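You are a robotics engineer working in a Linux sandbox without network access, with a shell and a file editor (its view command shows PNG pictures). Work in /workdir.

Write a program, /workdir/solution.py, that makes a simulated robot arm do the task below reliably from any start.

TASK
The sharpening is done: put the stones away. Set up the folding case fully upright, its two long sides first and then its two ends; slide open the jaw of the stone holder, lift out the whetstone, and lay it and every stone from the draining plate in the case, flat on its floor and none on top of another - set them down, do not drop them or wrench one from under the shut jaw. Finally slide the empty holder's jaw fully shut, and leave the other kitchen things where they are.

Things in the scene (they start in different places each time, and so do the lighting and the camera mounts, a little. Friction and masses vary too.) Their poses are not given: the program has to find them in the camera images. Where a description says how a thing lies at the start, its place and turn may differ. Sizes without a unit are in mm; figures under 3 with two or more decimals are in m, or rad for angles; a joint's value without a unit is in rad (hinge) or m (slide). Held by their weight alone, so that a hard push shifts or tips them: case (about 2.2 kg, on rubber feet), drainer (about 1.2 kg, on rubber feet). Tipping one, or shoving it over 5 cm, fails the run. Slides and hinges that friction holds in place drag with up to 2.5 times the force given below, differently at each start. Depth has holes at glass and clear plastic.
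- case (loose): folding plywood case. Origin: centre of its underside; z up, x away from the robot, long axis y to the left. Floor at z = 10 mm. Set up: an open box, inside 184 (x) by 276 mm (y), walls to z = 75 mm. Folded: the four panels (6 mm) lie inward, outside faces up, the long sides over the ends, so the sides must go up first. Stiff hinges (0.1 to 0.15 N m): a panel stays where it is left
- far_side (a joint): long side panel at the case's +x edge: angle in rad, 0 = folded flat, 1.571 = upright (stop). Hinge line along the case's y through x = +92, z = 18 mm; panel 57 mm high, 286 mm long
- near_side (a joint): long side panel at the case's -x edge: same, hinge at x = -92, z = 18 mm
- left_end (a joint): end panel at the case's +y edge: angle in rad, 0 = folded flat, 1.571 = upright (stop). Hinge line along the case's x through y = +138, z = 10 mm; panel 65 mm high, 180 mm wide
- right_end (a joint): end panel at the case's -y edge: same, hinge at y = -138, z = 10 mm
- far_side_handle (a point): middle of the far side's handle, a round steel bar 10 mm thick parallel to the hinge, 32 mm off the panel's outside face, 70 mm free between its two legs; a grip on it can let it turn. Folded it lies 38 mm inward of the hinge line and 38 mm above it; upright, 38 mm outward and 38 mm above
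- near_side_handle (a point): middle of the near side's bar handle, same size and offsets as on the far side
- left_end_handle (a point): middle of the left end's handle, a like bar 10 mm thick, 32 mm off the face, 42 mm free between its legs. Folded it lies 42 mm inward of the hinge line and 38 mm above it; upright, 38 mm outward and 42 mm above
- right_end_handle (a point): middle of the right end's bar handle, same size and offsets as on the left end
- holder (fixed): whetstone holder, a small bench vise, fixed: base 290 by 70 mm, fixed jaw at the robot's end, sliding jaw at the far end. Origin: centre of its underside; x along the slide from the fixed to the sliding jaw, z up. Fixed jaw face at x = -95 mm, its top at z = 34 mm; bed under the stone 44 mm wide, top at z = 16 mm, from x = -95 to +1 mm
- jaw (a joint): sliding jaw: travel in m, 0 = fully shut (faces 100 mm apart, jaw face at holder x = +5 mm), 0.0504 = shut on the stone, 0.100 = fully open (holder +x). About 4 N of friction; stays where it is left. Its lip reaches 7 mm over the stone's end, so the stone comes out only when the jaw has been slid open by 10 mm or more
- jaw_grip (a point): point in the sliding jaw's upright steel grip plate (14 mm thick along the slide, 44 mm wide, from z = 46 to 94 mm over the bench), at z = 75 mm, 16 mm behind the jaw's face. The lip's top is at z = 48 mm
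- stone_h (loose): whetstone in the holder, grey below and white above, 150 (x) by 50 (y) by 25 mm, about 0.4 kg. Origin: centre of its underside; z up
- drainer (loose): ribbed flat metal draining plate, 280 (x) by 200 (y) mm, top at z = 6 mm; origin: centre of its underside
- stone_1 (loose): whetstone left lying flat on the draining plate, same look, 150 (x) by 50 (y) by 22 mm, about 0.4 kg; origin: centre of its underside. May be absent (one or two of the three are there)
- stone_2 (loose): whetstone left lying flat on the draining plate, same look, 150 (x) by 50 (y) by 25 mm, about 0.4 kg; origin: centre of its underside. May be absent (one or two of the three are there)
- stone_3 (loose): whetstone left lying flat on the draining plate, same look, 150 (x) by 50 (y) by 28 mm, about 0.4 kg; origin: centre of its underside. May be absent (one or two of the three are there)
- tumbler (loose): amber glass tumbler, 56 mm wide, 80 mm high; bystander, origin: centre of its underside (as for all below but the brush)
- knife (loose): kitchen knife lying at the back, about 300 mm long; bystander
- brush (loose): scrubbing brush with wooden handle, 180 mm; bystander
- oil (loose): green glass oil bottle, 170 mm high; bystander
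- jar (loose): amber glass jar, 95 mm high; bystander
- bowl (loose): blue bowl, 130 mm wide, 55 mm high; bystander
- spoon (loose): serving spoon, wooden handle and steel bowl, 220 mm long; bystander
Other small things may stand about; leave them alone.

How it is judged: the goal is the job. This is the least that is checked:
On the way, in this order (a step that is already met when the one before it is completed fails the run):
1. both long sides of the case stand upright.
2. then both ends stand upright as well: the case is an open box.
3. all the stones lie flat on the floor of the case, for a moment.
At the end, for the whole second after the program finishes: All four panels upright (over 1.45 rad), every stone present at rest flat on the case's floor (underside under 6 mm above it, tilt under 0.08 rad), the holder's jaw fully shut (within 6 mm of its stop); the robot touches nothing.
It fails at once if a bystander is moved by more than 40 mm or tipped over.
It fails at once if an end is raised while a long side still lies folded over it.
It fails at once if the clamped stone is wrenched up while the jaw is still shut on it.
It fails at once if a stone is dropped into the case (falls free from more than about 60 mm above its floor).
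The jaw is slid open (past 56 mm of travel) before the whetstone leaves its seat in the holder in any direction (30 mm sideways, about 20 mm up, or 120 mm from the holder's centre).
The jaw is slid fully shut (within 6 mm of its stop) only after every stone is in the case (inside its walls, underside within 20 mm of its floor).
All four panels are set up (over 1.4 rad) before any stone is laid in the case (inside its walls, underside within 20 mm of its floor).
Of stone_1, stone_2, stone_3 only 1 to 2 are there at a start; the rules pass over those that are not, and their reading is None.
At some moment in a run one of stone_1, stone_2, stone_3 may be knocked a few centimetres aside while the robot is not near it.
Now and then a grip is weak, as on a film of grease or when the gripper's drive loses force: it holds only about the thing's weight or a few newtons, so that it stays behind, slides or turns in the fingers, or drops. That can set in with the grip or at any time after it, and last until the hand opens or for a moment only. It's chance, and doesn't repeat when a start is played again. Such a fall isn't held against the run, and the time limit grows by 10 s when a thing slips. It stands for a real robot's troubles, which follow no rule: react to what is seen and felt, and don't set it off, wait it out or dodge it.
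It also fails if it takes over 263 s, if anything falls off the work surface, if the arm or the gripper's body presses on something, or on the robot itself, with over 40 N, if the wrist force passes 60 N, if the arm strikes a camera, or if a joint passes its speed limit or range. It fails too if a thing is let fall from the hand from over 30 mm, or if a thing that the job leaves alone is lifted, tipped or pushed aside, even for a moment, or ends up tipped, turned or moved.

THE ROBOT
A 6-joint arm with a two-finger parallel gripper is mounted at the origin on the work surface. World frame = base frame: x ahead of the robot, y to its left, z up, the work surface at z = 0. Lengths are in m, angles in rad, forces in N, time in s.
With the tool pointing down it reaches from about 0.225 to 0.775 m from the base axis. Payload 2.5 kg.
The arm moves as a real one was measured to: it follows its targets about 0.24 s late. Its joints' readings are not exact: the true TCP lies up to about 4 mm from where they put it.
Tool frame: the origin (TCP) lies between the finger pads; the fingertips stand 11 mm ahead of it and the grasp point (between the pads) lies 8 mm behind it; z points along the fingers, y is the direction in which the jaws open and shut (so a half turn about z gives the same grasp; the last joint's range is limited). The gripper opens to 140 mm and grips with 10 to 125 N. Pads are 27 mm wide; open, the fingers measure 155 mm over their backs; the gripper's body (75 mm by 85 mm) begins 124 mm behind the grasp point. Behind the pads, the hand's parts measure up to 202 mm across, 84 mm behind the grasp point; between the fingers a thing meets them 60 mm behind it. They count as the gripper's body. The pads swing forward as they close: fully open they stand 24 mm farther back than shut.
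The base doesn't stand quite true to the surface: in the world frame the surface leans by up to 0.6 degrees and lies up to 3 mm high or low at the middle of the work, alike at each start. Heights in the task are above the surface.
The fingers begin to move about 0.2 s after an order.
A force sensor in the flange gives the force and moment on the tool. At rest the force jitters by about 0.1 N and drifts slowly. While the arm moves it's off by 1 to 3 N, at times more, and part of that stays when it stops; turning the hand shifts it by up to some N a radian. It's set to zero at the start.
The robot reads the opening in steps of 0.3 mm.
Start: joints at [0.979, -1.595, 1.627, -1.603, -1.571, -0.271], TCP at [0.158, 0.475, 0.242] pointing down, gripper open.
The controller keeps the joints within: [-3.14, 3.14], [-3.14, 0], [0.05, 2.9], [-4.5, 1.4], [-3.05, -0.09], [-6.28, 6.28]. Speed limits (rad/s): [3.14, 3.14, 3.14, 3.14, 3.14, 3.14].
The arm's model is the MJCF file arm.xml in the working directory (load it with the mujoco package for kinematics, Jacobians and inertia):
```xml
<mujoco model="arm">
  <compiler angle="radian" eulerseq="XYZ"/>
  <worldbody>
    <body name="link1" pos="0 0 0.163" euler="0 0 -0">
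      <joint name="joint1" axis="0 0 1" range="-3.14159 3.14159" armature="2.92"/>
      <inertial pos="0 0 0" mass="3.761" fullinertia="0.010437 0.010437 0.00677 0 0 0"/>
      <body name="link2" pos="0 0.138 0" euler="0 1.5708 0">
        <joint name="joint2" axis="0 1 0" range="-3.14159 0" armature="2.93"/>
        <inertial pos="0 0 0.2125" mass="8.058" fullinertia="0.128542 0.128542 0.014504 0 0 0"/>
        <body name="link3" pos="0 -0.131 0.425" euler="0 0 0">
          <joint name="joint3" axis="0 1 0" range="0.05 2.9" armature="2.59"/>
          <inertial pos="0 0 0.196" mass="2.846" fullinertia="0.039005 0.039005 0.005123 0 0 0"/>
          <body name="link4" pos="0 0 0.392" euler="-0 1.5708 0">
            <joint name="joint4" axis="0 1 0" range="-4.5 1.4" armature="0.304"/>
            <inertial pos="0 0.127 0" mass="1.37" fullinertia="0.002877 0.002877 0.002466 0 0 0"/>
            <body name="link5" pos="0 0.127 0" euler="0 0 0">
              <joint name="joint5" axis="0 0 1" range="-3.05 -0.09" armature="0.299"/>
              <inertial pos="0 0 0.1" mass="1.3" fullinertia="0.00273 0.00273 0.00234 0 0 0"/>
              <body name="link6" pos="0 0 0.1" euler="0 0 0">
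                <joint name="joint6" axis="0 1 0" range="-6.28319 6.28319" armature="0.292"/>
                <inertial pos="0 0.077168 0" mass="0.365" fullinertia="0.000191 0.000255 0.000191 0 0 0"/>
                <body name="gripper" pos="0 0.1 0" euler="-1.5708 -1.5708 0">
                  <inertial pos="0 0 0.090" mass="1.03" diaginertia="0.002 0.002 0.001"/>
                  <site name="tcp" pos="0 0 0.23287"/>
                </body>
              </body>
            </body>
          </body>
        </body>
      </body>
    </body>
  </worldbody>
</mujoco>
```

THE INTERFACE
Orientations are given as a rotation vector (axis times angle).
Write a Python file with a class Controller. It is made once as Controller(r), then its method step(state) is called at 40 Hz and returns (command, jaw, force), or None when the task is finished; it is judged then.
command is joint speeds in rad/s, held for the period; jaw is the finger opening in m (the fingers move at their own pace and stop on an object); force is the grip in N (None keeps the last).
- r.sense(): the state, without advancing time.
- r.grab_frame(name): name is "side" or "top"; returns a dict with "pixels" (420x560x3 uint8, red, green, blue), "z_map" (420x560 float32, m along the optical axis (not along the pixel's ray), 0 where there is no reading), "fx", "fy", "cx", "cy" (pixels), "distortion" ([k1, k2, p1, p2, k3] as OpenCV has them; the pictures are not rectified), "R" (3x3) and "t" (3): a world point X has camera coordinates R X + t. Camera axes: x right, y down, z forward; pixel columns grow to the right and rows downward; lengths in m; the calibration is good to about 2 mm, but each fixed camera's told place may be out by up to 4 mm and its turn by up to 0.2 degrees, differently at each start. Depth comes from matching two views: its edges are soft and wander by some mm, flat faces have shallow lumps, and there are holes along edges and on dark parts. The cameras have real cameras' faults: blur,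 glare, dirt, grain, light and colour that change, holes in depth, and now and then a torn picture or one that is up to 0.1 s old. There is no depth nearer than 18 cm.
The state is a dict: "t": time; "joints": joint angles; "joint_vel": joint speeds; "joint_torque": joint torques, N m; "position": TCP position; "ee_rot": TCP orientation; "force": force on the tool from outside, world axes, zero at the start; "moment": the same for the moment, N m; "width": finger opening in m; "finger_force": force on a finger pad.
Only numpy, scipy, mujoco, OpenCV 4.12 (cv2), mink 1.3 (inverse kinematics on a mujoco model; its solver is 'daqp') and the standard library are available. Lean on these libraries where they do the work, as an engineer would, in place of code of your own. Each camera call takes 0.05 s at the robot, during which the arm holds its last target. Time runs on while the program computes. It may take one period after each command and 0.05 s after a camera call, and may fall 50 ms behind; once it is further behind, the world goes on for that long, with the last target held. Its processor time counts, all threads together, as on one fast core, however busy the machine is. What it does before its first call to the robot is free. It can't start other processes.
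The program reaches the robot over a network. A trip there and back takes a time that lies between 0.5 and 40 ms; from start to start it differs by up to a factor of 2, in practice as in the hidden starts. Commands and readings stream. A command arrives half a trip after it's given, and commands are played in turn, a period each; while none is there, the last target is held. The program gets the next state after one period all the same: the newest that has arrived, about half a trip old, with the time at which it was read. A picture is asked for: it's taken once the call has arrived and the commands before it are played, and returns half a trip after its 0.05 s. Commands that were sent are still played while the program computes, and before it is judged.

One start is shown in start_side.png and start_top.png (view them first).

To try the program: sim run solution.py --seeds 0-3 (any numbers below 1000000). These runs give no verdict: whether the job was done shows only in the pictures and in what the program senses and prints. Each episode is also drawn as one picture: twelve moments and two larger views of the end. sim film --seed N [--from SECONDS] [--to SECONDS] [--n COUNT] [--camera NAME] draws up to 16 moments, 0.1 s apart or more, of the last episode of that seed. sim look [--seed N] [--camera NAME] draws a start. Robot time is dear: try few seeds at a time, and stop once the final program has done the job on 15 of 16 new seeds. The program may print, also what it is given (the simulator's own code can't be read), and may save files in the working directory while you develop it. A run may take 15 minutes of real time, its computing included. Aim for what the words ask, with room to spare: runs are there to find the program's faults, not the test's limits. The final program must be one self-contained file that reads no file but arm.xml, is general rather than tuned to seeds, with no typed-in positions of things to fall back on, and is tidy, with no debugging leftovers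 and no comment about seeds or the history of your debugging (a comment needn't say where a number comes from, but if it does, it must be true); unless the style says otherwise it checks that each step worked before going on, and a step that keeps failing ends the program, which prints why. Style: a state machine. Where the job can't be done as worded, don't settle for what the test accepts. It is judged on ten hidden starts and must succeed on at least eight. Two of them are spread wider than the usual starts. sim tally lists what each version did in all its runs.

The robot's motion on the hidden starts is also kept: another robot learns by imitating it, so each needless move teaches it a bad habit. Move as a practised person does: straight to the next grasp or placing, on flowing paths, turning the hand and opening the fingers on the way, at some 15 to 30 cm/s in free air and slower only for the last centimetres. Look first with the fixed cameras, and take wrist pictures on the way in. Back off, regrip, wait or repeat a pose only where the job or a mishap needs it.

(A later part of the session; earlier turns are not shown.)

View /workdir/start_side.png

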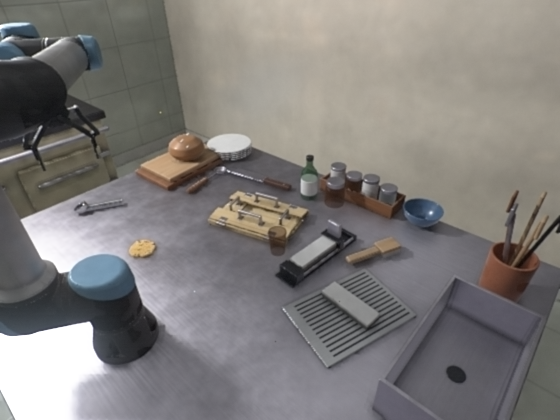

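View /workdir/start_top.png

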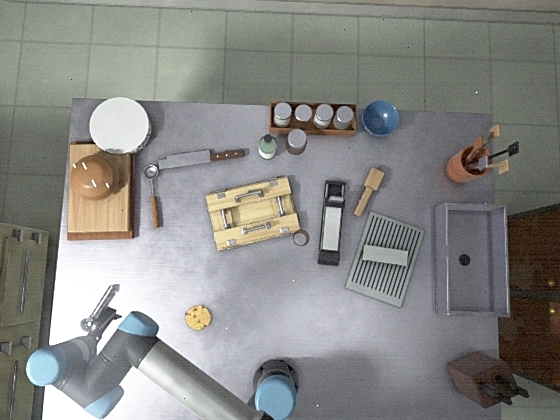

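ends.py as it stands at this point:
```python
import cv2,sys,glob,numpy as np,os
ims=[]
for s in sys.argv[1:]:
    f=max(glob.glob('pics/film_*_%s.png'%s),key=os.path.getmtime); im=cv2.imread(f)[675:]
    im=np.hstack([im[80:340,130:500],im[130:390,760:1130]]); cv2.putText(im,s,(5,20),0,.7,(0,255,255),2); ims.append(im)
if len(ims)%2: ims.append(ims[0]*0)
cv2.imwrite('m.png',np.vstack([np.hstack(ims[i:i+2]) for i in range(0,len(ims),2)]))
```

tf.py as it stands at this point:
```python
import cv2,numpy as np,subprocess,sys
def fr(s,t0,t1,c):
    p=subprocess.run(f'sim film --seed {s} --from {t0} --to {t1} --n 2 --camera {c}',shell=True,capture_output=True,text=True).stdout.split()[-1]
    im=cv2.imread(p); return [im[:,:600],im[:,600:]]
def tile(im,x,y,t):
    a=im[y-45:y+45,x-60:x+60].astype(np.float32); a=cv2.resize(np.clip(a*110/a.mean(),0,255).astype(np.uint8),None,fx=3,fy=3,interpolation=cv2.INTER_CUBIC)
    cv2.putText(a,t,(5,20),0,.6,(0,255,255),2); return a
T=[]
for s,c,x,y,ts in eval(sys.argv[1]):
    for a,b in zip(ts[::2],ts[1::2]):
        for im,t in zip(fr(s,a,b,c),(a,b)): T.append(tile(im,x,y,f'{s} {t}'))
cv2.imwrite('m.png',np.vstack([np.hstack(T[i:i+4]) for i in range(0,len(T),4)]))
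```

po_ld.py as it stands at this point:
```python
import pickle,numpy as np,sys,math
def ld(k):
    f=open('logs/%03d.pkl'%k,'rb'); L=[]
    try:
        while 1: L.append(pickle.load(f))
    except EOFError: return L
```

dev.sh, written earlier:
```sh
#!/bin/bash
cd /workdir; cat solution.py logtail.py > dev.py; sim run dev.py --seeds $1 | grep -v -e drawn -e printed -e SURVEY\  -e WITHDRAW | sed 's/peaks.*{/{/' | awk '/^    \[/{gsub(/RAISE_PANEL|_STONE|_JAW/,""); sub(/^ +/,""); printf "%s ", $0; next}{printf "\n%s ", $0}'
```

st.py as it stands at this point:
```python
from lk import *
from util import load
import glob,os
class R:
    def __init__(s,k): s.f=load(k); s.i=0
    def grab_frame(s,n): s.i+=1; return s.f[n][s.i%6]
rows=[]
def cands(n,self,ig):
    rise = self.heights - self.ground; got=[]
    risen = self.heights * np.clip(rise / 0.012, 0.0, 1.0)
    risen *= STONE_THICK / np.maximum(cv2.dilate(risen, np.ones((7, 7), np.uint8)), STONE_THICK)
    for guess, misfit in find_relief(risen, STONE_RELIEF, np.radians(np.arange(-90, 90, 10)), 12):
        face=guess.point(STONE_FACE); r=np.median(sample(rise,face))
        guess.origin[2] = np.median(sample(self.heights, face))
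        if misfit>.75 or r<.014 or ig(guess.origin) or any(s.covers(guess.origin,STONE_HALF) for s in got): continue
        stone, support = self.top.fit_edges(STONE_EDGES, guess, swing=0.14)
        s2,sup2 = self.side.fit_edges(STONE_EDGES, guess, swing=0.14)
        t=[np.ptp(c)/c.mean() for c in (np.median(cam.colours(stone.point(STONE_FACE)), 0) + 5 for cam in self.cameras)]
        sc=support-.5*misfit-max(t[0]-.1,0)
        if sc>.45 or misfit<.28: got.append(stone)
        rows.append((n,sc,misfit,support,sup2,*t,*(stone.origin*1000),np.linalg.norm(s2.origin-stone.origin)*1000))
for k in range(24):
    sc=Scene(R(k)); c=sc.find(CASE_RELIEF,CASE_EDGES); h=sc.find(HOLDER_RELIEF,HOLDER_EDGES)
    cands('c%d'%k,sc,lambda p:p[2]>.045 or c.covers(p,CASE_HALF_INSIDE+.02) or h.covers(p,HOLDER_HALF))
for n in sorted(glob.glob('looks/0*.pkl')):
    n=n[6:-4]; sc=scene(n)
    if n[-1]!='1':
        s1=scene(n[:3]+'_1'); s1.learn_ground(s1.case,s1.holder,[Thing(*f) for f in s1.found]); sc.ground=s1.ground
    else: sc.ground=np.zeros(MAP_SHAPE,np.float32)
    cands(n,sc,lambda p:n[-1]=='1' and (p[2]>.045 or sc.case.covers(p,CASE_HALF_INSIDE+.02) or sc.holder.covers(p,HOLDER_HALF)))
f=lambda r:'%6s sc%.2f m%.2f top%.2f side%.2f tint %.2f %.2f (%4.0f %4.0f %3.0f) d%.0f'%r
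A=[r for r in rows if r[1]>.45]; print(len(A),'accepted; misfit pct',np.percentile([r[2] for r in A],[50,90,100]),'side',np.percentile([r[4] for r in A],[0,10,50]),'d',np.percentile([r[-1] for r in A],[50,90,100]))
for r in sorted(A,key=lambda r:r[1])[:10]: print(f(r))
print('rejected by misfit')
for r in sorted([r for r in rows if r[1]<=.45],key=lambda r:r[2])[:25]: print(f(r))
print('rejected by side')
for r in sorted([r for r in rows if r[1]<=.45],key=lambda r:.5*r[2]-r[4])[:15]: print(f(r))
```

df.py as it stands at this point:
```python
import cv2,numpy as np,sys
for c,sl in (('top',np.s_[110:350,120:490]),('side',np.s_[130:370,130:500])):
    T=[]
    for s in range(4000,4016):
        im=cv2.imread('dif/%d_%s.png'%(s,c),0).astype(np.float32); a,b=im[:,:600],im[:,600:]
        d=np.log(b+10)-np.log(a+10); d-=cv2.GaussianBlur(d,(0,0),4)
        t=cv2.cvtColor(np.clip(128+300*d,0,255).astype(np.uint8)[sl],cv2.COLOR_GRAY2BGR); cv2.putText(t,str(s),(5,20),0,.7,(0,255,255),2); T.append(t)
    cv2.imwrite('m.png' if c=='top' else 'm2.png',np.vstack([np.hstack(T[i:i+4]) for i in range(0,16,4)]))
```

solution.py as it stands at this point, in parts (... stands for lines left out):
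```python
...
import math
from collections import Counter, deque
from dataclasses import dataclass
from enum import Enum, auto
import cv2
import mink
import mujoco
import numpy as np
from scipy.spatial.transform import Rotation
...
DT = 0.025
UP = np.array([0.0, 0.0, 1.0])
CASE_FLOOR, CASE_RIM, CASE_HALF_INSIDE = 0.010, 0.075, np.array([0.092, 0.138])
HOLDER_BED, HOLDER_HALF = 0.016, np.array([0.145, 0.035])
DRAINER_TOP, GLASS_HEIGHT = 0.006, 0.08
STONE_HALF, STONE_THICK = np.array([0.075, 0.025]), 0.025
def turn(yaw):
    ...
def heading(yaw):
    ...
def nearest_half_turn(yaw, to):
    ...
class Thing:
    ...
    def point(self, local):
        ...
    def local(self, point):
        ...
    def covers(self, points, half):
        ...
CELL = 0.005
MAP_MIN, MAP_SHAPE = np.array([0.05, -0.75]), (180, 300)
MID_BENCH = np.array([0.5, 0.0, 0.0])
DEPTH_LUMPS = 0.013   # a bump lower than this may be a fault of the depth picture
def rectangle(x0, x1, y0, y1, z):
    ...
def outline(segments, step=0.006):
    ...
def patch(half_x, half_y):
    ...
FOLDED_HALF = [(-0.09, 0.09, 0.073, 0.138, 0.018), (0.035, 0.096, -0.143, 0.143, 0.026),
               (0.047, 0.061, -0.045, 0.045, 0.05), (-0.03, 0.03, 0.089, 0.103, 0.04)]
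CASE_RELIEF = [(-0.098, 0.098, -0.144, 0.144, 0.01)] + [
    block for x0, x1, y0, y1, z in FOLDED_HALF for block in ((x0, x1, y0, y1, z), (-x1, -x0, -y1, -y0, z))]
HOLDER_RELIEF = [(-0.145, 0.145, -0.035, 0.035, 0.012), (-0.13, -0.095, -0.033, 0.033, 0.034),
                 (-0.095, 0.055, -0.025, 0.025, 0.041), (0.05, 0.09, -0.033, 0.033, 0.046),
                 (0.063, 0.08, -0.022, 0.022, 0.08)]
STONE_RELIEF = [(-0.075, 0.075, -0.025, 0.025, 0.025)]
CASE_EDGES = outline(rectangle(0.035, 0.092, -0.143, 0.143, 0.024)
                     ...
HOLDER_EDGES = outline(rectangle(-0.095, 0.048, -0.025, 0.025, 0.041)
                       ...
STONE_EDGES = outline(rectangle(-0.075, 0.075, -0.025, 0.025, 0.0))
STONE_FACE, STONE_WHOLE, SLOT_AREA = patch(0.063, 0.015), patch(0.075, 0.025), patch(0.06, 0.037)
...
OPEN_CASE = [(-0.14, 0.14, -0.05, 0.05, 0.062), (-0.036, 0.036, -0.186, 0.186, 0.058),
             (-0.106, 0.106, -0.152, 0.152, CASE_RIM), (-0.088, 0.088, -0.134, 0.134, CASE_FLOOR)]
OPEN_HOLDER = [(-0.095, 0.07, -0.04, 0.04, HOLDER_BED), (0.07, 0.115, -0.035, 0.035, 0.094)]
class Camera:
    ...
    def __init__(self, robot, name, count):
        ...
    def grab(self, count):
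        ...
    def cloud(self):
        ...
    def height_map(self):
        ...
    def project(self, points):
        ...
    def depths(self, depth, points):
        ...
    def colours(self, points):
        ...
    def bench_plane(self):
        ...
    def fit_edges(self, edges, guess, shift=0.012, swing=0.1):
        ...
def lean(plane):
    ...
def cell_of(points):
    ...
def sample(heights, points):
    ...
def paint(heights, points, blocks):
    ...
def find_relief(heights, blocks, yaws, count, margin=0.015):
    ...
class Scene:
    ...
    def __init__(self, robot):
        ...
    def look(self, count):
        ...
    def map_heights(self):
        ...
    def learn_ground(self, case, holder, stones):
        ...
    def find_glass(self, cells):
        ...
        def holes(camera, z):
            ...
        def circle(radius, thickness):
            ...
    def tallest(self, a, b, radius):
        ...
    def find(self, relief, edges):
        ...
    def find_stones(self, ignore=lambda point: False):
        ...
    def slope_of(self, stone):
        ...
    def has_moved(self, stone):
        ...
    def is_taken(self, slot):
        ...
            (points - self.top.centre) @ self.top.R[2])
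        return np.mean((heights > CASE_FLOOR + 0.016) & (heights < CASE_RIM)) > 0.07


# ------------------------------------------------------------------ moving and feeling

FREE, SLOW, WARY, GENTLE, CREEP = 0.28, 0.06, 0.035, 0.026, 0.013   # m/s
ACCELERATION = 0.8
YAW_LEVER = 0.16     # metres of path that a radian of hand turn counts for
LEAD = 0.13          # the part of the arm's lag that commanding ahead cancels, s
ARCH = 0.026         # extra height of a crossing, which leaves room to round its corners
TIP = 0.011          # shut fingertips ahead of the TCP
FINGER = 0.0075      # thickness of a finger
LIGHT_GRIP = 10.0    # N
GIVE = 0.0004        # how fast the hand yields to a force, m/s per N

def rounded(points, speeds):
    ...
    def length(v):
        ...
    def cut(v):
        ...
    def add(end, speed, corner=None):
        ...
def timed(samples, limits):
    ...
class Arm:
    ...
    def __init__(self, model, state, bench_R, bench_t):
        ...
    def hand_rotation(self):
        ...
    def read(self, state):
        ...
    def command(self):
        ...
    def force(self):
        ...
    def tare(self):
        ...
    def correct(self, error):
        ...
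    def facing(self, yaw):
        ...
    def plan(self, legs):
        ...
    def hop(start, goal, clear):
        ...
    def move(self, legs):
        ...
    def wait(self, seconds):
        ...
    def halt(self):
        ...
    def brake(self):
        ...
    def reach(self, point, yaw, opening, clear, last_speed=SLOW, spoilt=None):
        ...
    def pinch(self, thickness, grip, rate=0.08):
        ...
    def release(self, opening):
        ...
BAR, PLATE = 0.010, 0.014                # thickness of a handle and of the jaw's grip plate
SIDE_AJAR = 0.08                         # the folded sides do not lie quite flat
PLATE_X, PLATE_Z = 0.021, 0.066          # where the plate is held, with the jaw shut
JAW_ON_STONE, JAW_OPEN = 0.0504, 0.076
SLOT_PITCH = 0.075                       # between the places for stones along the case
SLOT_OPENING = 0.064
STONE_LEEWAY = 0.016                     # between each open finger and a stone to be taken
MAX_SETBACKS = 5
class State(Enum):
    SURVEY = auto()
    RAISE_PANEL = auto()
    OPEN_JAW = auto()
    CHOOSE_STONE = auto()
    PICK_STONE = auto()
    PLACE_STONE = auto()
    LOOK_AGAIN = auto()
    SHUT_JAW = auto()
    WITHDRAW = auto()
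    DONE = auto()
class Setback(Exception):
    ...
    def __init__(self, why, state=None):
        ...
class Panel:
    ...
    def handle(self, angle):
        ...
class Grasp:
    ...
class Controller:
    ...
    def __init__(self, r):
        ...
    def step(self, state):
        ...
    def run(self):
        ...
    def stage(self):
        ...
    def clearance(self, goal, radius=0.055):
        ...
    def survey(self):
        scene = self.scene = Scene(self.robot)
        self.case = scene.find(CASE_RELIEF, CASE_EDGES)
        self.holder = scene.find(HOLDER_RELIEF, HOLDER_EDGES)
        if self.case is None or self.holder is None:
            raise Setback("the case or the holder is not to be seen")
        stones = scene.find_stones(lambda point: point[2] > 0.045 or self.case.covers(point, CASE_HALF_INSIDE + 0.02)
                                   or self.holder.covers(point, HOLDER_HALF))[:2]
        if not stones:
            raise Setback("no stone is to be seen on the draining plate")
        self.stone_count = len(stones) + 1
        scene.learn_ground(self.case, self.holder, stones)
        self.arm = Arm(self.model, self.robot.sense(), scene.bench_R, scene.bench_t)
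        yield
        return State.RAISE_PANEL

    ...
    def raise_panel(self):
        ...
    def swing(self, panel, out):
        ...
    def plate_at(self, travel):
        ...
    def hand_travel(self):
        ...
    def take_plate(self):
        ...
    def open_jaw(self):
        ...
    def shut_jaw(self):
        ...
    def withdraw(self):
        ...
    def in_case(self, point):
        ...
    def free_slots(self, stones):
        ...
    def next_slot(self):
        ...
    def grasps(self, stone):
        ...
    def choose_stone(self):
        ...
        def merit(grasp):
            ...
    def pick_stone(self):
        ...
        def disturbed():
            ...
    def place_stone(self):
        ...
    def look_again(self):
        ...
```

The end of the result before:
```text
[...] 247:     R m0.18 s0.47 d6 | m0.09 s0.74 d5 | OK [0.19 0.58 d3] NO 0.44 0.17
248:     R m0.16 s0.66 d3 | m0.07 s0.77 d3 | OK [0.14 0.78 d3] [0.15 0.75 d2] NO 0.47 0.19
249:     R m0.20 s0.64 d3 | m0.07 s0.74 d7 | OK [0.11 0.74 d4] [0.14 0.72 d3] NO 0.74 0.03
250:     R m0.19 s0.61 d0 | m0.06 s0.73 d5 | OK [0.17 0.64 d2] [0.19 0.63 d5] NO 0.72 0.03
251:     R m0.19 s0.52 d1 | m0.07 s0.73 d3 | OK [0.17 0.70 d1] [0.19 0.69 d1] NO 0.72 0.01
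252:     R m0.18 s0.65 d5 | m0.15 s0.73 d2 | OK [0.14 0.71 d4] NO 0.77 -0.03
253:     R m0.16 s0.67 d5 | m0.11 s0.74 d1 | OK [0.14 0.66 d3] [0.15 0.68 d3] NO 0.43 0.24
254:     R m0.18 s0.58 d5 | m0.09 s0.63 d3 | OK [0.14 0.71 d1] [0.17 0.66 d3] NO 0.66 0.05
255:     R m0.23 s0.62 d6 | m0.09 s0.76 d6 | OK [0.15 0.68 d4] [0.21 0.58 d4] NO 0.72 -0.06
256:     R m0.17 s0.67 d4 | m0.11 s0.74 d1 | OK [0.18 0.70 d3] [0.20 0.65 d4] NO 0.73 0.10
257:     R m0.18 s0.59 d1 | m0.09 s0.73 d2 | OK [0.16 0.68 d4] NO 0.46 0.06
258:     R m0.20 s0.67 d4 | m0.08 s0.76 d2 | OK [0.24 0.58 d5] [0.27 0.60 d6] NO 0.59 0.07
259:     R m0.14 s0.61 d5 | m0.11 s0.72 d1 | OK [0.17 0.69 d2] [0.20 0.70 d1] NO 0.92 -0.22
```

```bash
cd /workdir && (cat solution.py logtail.py; cat <<'E'
_C2=Controller
class Controller(_C2):
    def step(self,state):
        if self.arm: return None
        return super().step(state)
E
) > dev.py; sim run dev.py --seeds 219,224,210,239 | grep -e log -e 'ran'; python lk.py 042_1 043_1 044_1 045_1; sed -i "s#glob.glob('looks/0\*.pkl')#glob.glob(sys.argv[1])#; s/for k in range(24):/for k in range(0):/" st.py; python st.py 'looks/04[2-5]_1.pkl' | head -22
```

View /workdir/m.png

```text
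seed 219: ran (2.58 s, 0.82 s of it while the program computed)
    log 42
seed 224: ran (2.58 s, 0.86 s of it while the program computed)
    log 44
seed 210: ran (2.58 s, 0.85 s of it while the program computed)
    log 45
seed 239: ran (2.53 s, 0.82 s of it while the program computed)
    log 43
6 accepted; misfit pct [0.17827478 0.20910433 0.21777445] side [0.58773243 0.62976012 0.67602551] d [2.11803399 3.41334279 4.21900462]
 043_1 sc0.50 m0.14 top0.57 side0.77 tint 0.00 0.04 ( 494 -313  29) d0
 045_1 sc0.60 m0.22 top0.71 side0.74 tint 0.07 0.10 ( 460 -225  25) d4
 044_1 sc0.61 m0.18 top0.70 side0.59 tint 0.01 0.07 ( 390 -260  28) d1
 044_1 sc0.67 m0.20 top0.77 side0.68 tint 0.01 0.08 ( 492 -337  33) d3
 042_1 sc0.70 m0.17 top0.79 side0.67 tint 0.05 0.12 ( 421 -347  33) d2
 042_1 sc0.75 m0.12 top0.81 side0.67 tint 0.05 0.12 ( 519 -382  29) d2
rejected by misfit
 045_1 sc0.41 m0.20 top0.51 side0.72 tint 0.06 0.10 ( 361 -246  33) d5
 042_1 sc0.30 m0.31 top0.46 side0.46 tint 0.03 0.13 ( 703  329  17) d7
 044_1 sc0.13 m0.36 top0.32 side0.53 tint 0.01 0.03 ( 940  -66  40) d8
 044_1 sc-0.06 m0.38 top0.43 side0.49 tint 0.40 0.28 ( 623 -208  24) d5
 042_1 sc-0.05 m0.40 top0.51 side0.57 tint 0.46 0.33 ( 660 -301  23) d5
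 045_1 sc-0.09 m0.42 top0.51 side0.57 tint 0.49 0.22 ( 742 -186  24) d6
 042_1 sc0.21 m0.47 top0.45 side0.44 tint 0.03 0.12 ( 715  285  16) d6
 045_1 sc0.08 m0.49 top0.33 side0.48 tint 0.07 0.06 ( 951  -63  44) d13
 043_1 sc0.18 m0.49 top0.43 side0.58 tint 0.06 0.35 ( 621 -187  21) d3
 045_1 sc0.29 m0.52 top0.55 side0.59 tint 0.04 0.17 ( 211  586  18) d4
rejected by side
 045_1 sc0.41 m0.20 top0.51 side0.72 tint 0.06 0.10 ( 361 -246  33) d5
 042_1 sc-0.05 m0.40 top0.51 side0.57 tint 0.46 0.33 ( 660 -301  23) d5
 045_1 sc-0.09 m0.42 top0.51 side0.57 tint 0.49 0.22 ( 742 -186  24) d6
```

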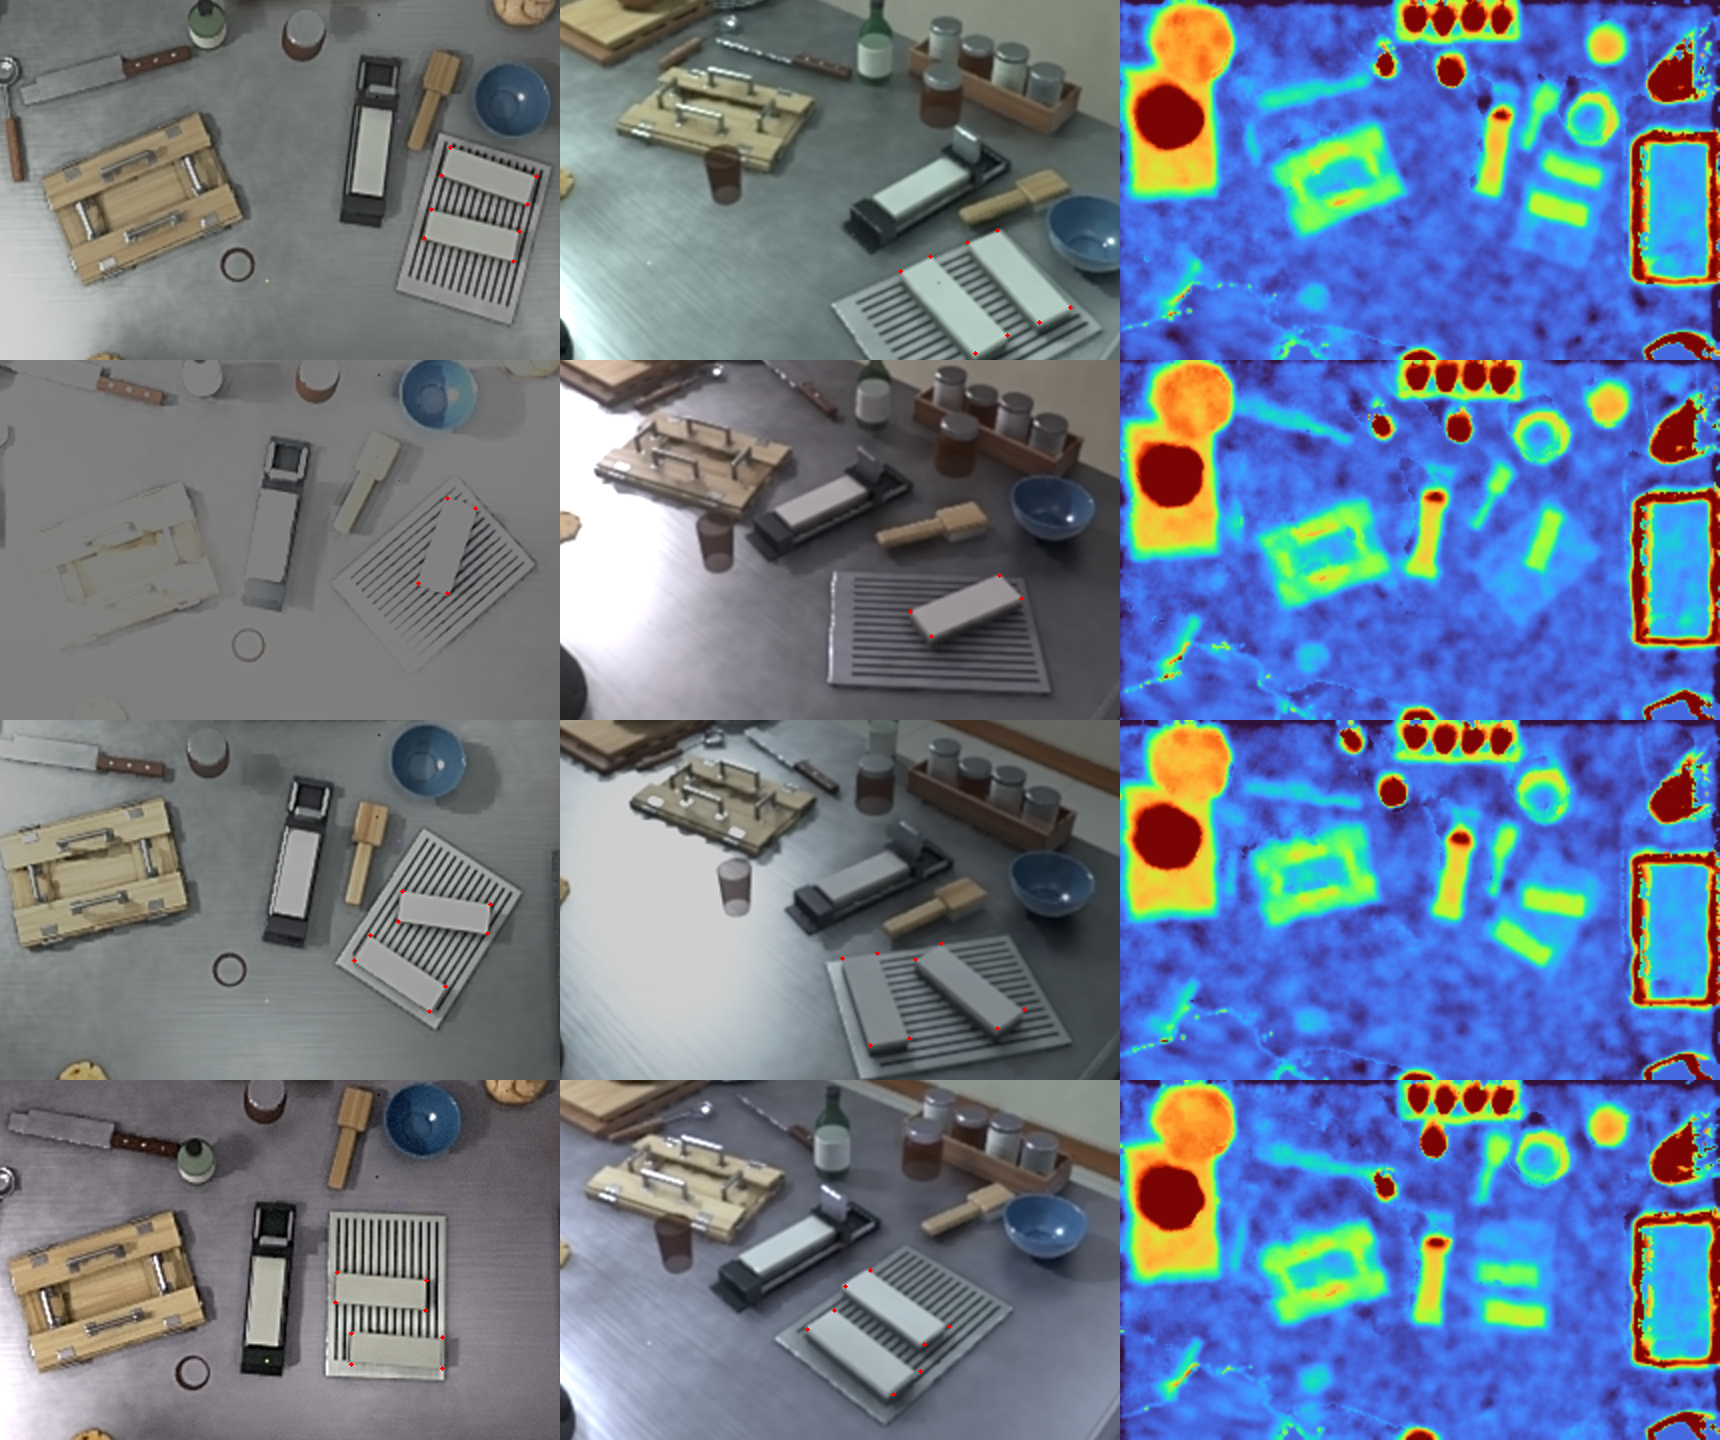

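```bash
cd /workdir && python - <<'E'
s=open('solution.py').read()
def rep(a,b):
    global s
    assert s.count(a)==1,a
    s=s.replace(a,b)
rep('''        stones = scene.find_stones(lambda point: point[2] > 0.045 or self.case.covers(point, CASE_HALF_INSIDE + 0.02)
                                   or self.holder.covers(point, HOLDER_HALF))[:2]
''','''
        def not_on_plate(point):
            return (not 0.021 < point[2] < 0.045 or np.linalg.norm(point) > REACH
                    or self.case.covers(point, CASE_HALF_INSIDE + 0.02) or self.holder.covers(point, HOLDER_HALF))

        stones = scene.find_stones(not_on_plate)[:2]
''')
rep("ACCELERATION = 0.8\n","ACCELERATION = 0.8\nREACH = 0.8          # nothing farther from the base can be taken\n")
open('solution.py','w').write(s)
E
awk 'length>120' solution.py; md5sum solution.py; sim run solution.py --seeds 6000-6007 | grep -v -e drawn -e printed | sed 's/peaks.*{/{/'; sim tally | tail -1; python ends.py 6000 6001 6002 6003 6004 6005 6006 6007
```

View /workdir/m.png

```text
18cf8bc51bf1bd55c11d32882e20396d  solution.py
seed 6000: ran (49.07 s, 0.93 s of it while the program computed)
  {'wrist_N': 21.5, 'joint_speed': 0.56}
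    Done: the case is up, 2 stones lie in it and the jaw is shut.
seed 6001: ran (57.05 s, 1.16 s of it while the program computed)
  {'wrist_N': 21.75, 'joint_speed': 0.58}
    Done: the case is up, 3 stones lie in it and the jaw is shut.
seed 6002: ran (53.06 s, 1.11 s of it while the program computed)
  {'wrist_N': 24.62, 'joint_speed': 0.56}
    PICK_STONE: a stone has moved or the fingers struck it
    Done: the case is up, 2 stones lie in it and the jaw is shut.
seed 6003: ran (48.93 s, 0.94 s of it while the program computed)
  {'wrist_N': 24.12, 'joint_speed': 0.55}
    Done: the case is up, 2 stones lie in it and the jaw is shut.
seed 6004: ran (49.22 s, 0.91 s of it while the program computed)
  {'wrist_N': 21.87, 'joint_speed': 0.49}
    Done: the case is up, 2 stones lie in it and the jaw is shut.
seed 6005: ran (62.83 s, 1.22 s of it while the program computed)
  {'wrist_N': 24.33, 'joint_speed': 0.48}
    Done: the case is up, 3 stones lie in it and the jaw is shut.
seed 6006: ran (49.5 s, 1.0 s of it while the program computed)
  {'wrist_N': 25.71, 'joint_speed': 0.48}
    Done: the case is up, 2 stones lie in it and the jaw is shut.
seed 6007: ran (60.52 s, 1.15 s of it while the program computed)
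  {'wrist_N': 41.86, 'joint_speed': 0.49}
    Done: the case is up, 3 stones lie in it and the jaw is shut.
8 run
version 31, solution.py as it stands: 8 runs, on seeds 6000-6007; peak wrist force 42 N, highest fall 0 mm, largest shift of a thing to be left alone 10 mm
```

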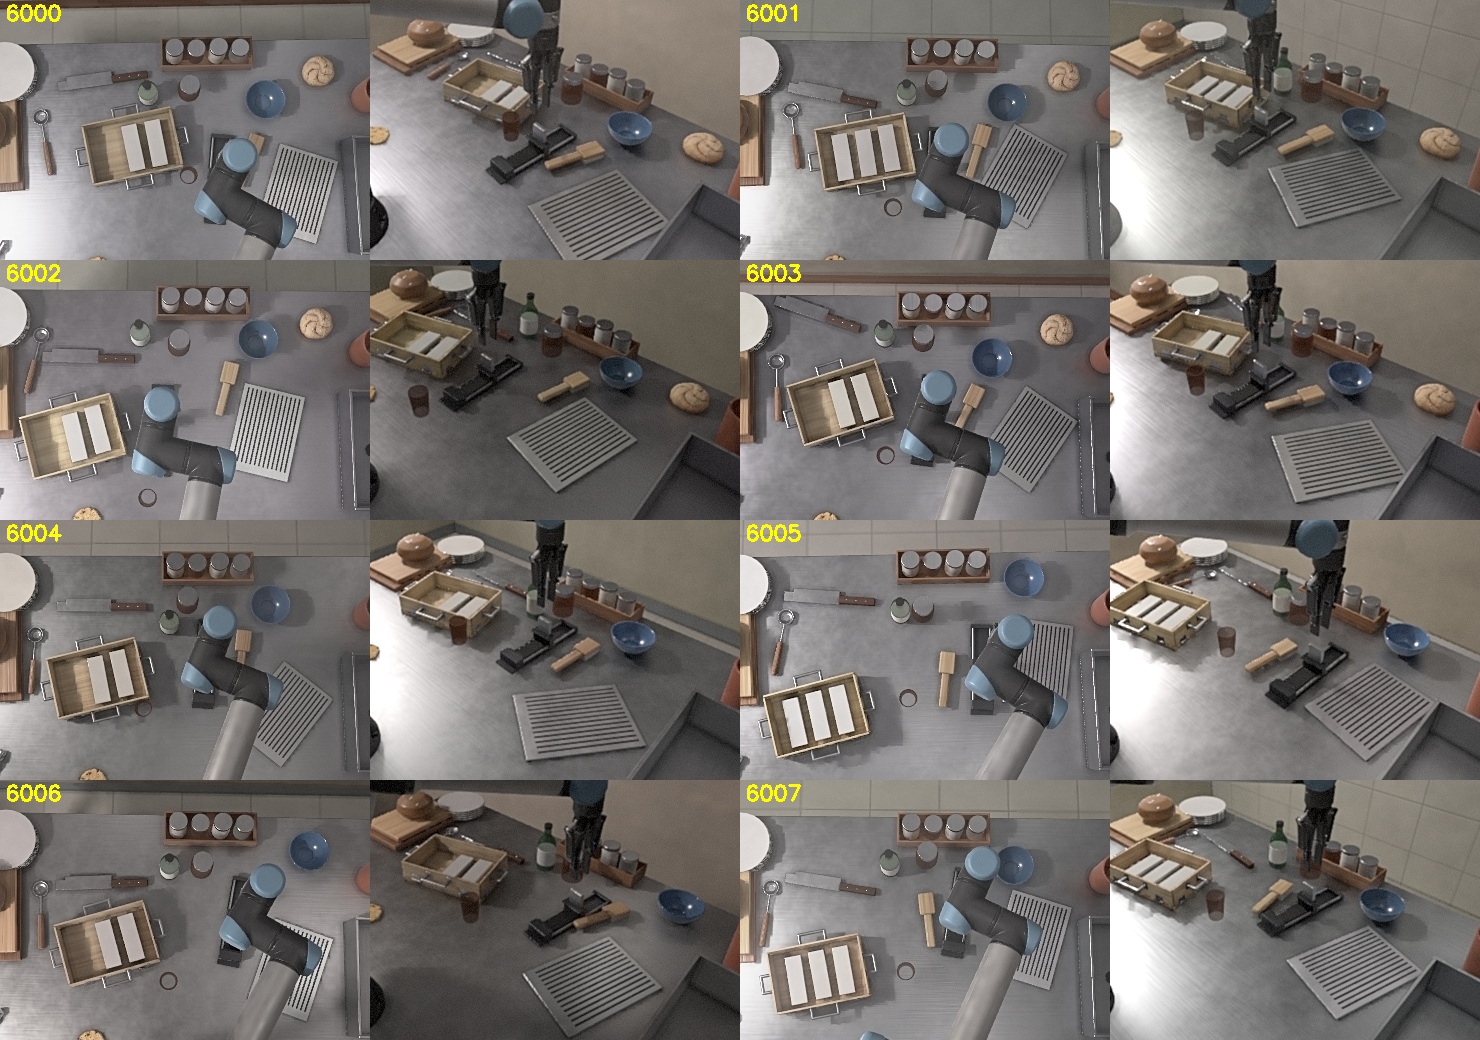

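```bash
cd /workdir && for s in $(seq 6000 6007); do for c in top side; do p=$(sim film --seed $s --n 2 --camera $c | sed 's/picture: //'); cp $p dif/${s}_$c.png; done; done; cat > df.py <<'E'
import cv2,numpy as np,sys
T=[]
for c,sl in (('top',np.s_[110:350,120:490]),('side',np.s_[130:370,130:500])):
    for s in map(int,sys.argv[1:]):
        im=cv2.imread('dif/%d_%s.png'%(s,c),0).astype(np.float32); a,b=im[:,:600],im[:,600:]
        d=np.log(b+10)-np.log(a+10); d-=cv2.GaussianBlur(d,(0,0),4)
        t=cv2.cvtColor(np.clip(128+300*d,0,255).astype(np.uint8)[sl],cv2.COLOR_GRAY2BGR); cv2.putText(t,str(s),(5,20),0,.7,(0,255,255),2); T.append(t)
cv2.imwrite('m.png',np.vstack([np.hstack(T[i:i+4]) for i in range(0,len(T),4)]))
E
python df.py $(seq 6000 6007)
```

View /workdir/m.png

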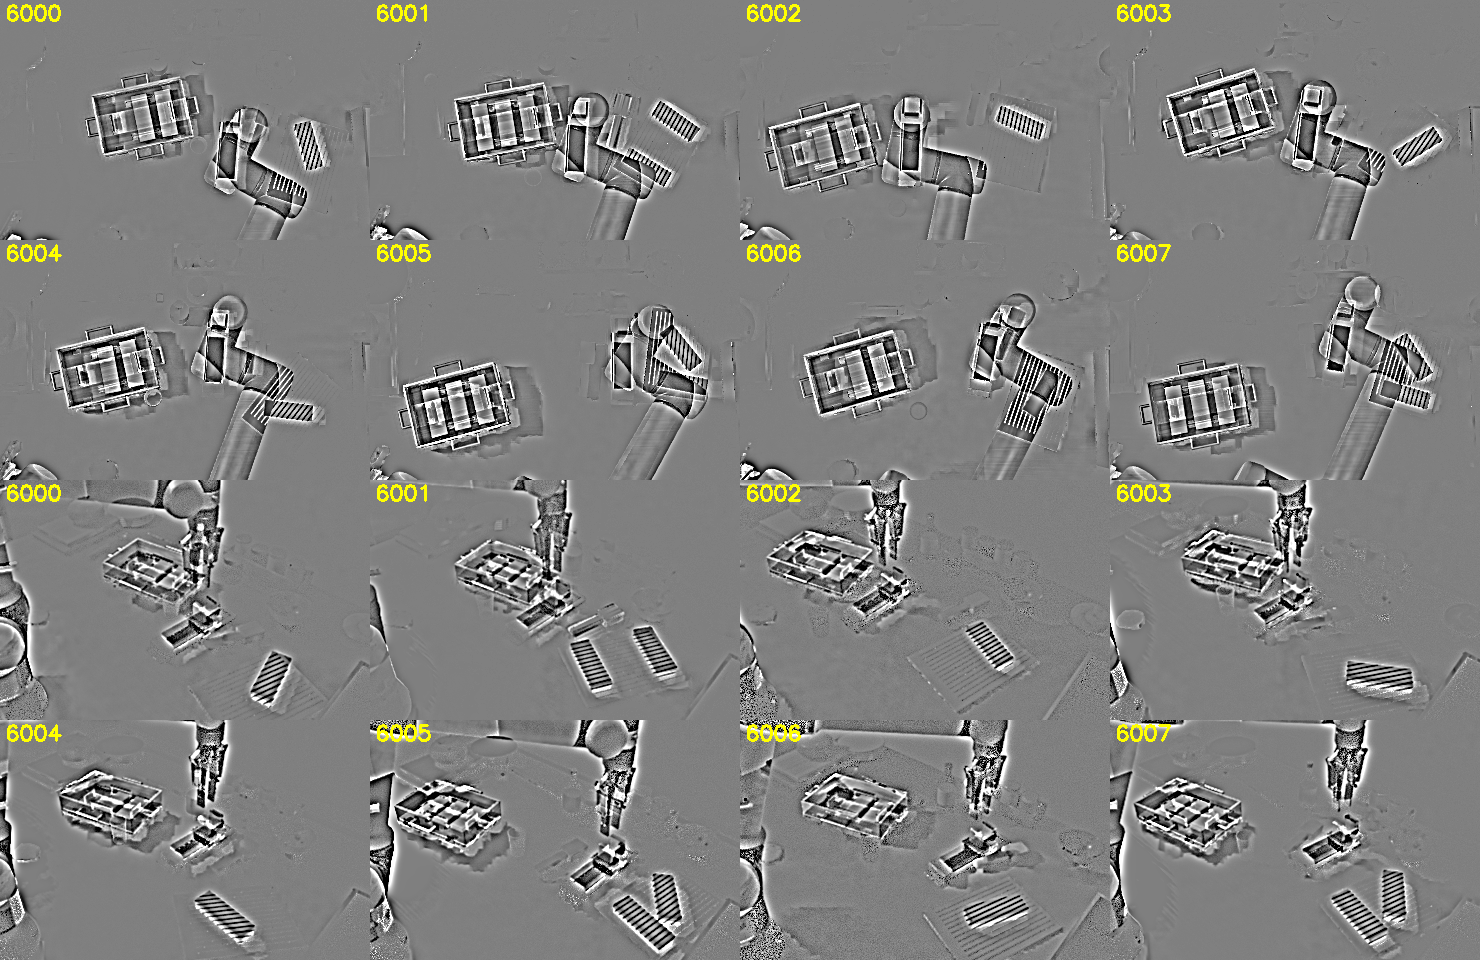

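```bash
cd /workdir && python tf.py "[(6001,'top',385,245,(0,8,16,22,26,31,42,56.9)),(6001,'side',360,275,(0,16,26,31,34,36,38,42))]"
```

View /workdir/m.png

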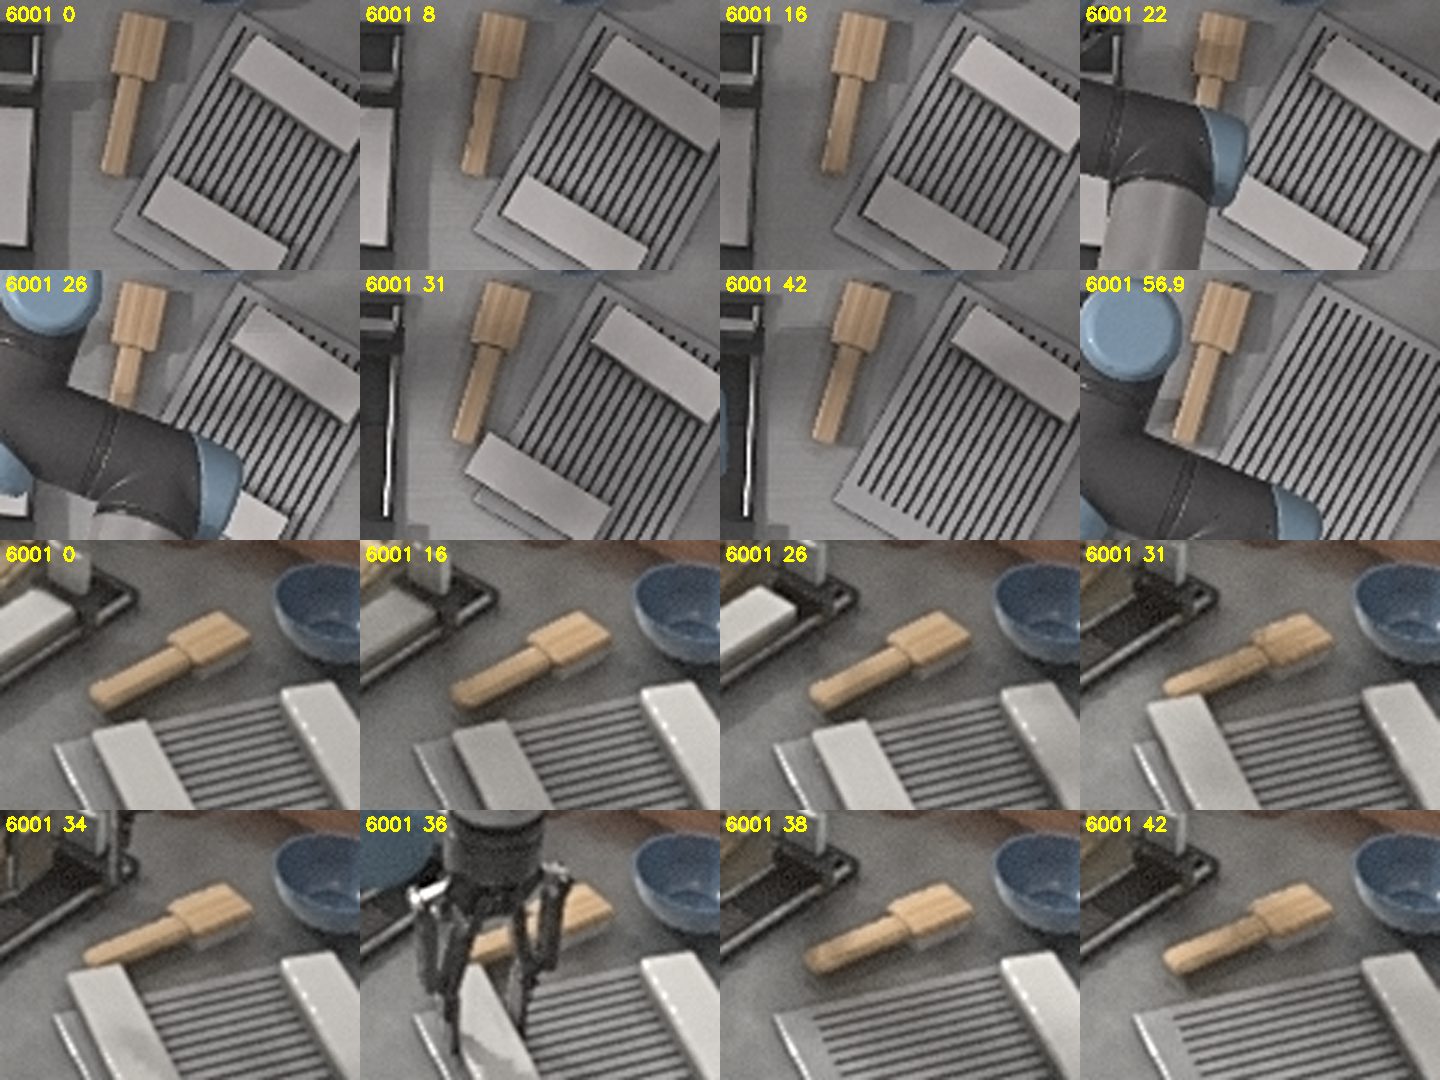

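```bash
cd /workdir && sim run solution.py --seeds 6008-6015 | grep -v -e drawn -e printed | sed 's/peaks.*{/{/'; sim tally | tail -1; python ends.py $(seq 6008 6015); cp m.png m2.png; sim film --seed 6002 --from 31 --to 42 --n 12 --camera top;  ./dev.sh 6007; python - <<'E'
from po_ld import ld
import numpy as np,glob
L=ld(len(glob.glob('logs/*.pkl'))-1); F=[np.linalg.norm(r['raw']) for r in L]; i=int(np.argmax(F)); print()
for r in L[i-14:i+6]: print('%.2f'%r['t'],r['st'],(r['tip']*1000).round(1),r['raw'].round(1),'%.1f'%(r['w']*1000),r['grip'])
E
```

View /workdir/m2.png

```text
seed 6008: ran (58.66 s, 1.11 s of it while the program computed)
  {'wrist_N': 21.96, 'joint_speed': 0.55}
    Done: the case is up, 3 stones lie in it and the jaw is shut.
seed 6009: ran (60.09 s, 1.1 s of it while the program computed)
  {'wrist_N': 23.51, 'joint_speed': 0.48}
    Done: the case is up, 3 stones lie in it and the jaw is shut.
seed 6010: ran (61.3 s, 1.12 s of it while the program computed)
  {'wrist_N': 25.72, 'joint_speed': 0.5}
    PLACE_STONE: the stone stayed behind
    Done: the case is up, 3 stones lie in it and the jaw is shut.
seed 6011: ran (60.44 s, 1.12 s of it while the program computed)
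  {'wrist_N': 20.53, 'joint_speed': 0.49}
    Done: the case is up, 3 stones lie in it and the jaw is shut.
seed 6012: ran (59.22 s, 1.06 s of it while the program computed)
  {'wrist_N': 22.78, 'joint_speed': 0.5}
    Done: the case is up, 3 stones lie in it and the jaw is shut.
seed 6013: ran (58.8 s, 1.12 s of it while the program computed)
  {'wrist_N': 23.39, 'joint_speed': 0.5}
    Done: the case is up, 3 stones lie in it and the jaw is shut.
seed 6014: ran (59.68 s, 1.17 s of it while the program computed)
  {'wrist_N': 23.17, 'joint_speed': 0.5}
    Done: the case is up, 3 stones lie in it and the jaw is shut.
seed 6015: ran (58.43 s, 1.13 s of it while the program computed)
  {'wrist_N': 24.5, 'joint_speed': 0.49}
    Done: the case is up, 3 stones lie in it and the jaw is shut.
8 run
version 31, solution.py as it stands: 16 runs, on seeds 6000-6015; peak wrist force 42 N, highest fall 1 mm, largest shift of a thing to be left alone 10 mm
picture: /workdir/pics/part_81_6002.png

seed 6007: ran (60.82 s, 1.07 s of it while the program computed) 
  {'wrist_N': 23.01, 'joint_speed': 0.49} 
    log 46 [6.4]   [10.9]   [16.2]   [21.1]   [25.3] OPEN  [25.3] CHOOSE  [28.6] PICK  [33.0] PLACE  [33.0] CHOOSE  [37.9] PICK  [43.2] PLACE  [43.3] CHOOSE  [48.4] PICK  [53.1] PLACE  [58.8] SHUT  
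    Done: the case is up, 3 stones lie in it and the jaw is shut. 
1 run 
15.58 RAISE_PANEL [383.8 457.8  41.1] [-4.6 -3.9  2.9] 9.1 10.0
15.61 RAISE_PANEL [383.7 458.2  40.8] [-4.1 -3.4  2.6] 9.1 10.0
15.63 RAISE_PANEL [383.6 458.5  40.5] [-4.  -3.   3.2] 9.1 10.0
15.66 RAISE_PANEL [383.6 458.8  40.3] [-4.  -3.7  2.8] 9.1 10.0
15.68 RAISE_PANEL [383.5 459.1  40.1] [-3.9 -3.2  3. ] 9.1 10.0
15.71 RAISE_PANEL [383.5 459.4  39.8] [-4.1 -3.8  3.1] 9.1 10.0
15.73 RAISE_PANEL [383.4 459.7  39.6] [-4.3 -3.7  3.9] 9.1 10.0
15.76 RAISE_PANEL [383.3 460.   39.3] [-3.8 -4.3  3.6] 9.1 10.0
15.78 RAISE_PANEL [383.3 460.3  39.1] [-3.8 -4.1  3.1] 9.1 10.0
15.81 RAISE_PANEL [383.2 460.5  38.8] [-3.7 -4.1  3.8] 9.1 10.0
15.83 RAISE_PANEL [383.2 460.8  38.6] [-4.8 -6.7  8.4] 9.1 10.0
15.86 RAISE_PANEL [383.2 460.9  38.4] [-6.4 -9.9 13.6] 9.1 10.0
15.88 RAISE_PANEL [383.2 461.1  38.3] [ -7.3 -12.1  16.5] 9.1 10.0
15.91 RAISE_PANEL [383.2 461.2  38.2] [ -8.3 -14.6  18.6] 9.1 10.0
15.93 RAISE_PANEL [383.3 461.2  38.1] [ -8.9 -16.   21.8] 9.1 10.0
15.96 RAISE_PANEL [383.3 461.   38.3] [ -8.6 -11.7  13.6] 9.1 10.0
15.98 RAISE_PANEL [383.4 460.8  38.5] [-7.7 -7.8  7.4] 9.1 10.0
16.01 RAISE_PANEL [383.4 460.7  38.6] [-7.2 -6.4  5. ] 9.1 10.0
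16.03 RAISE_PANEL [383.3 460.7  38.6] [-7.3 -5.6  4.7] 9.1 10.0
16.06 RAISE_PANEL [383.4 460.7  38.6] [-7.  -4.9  4.1] 9.1 10.0
```

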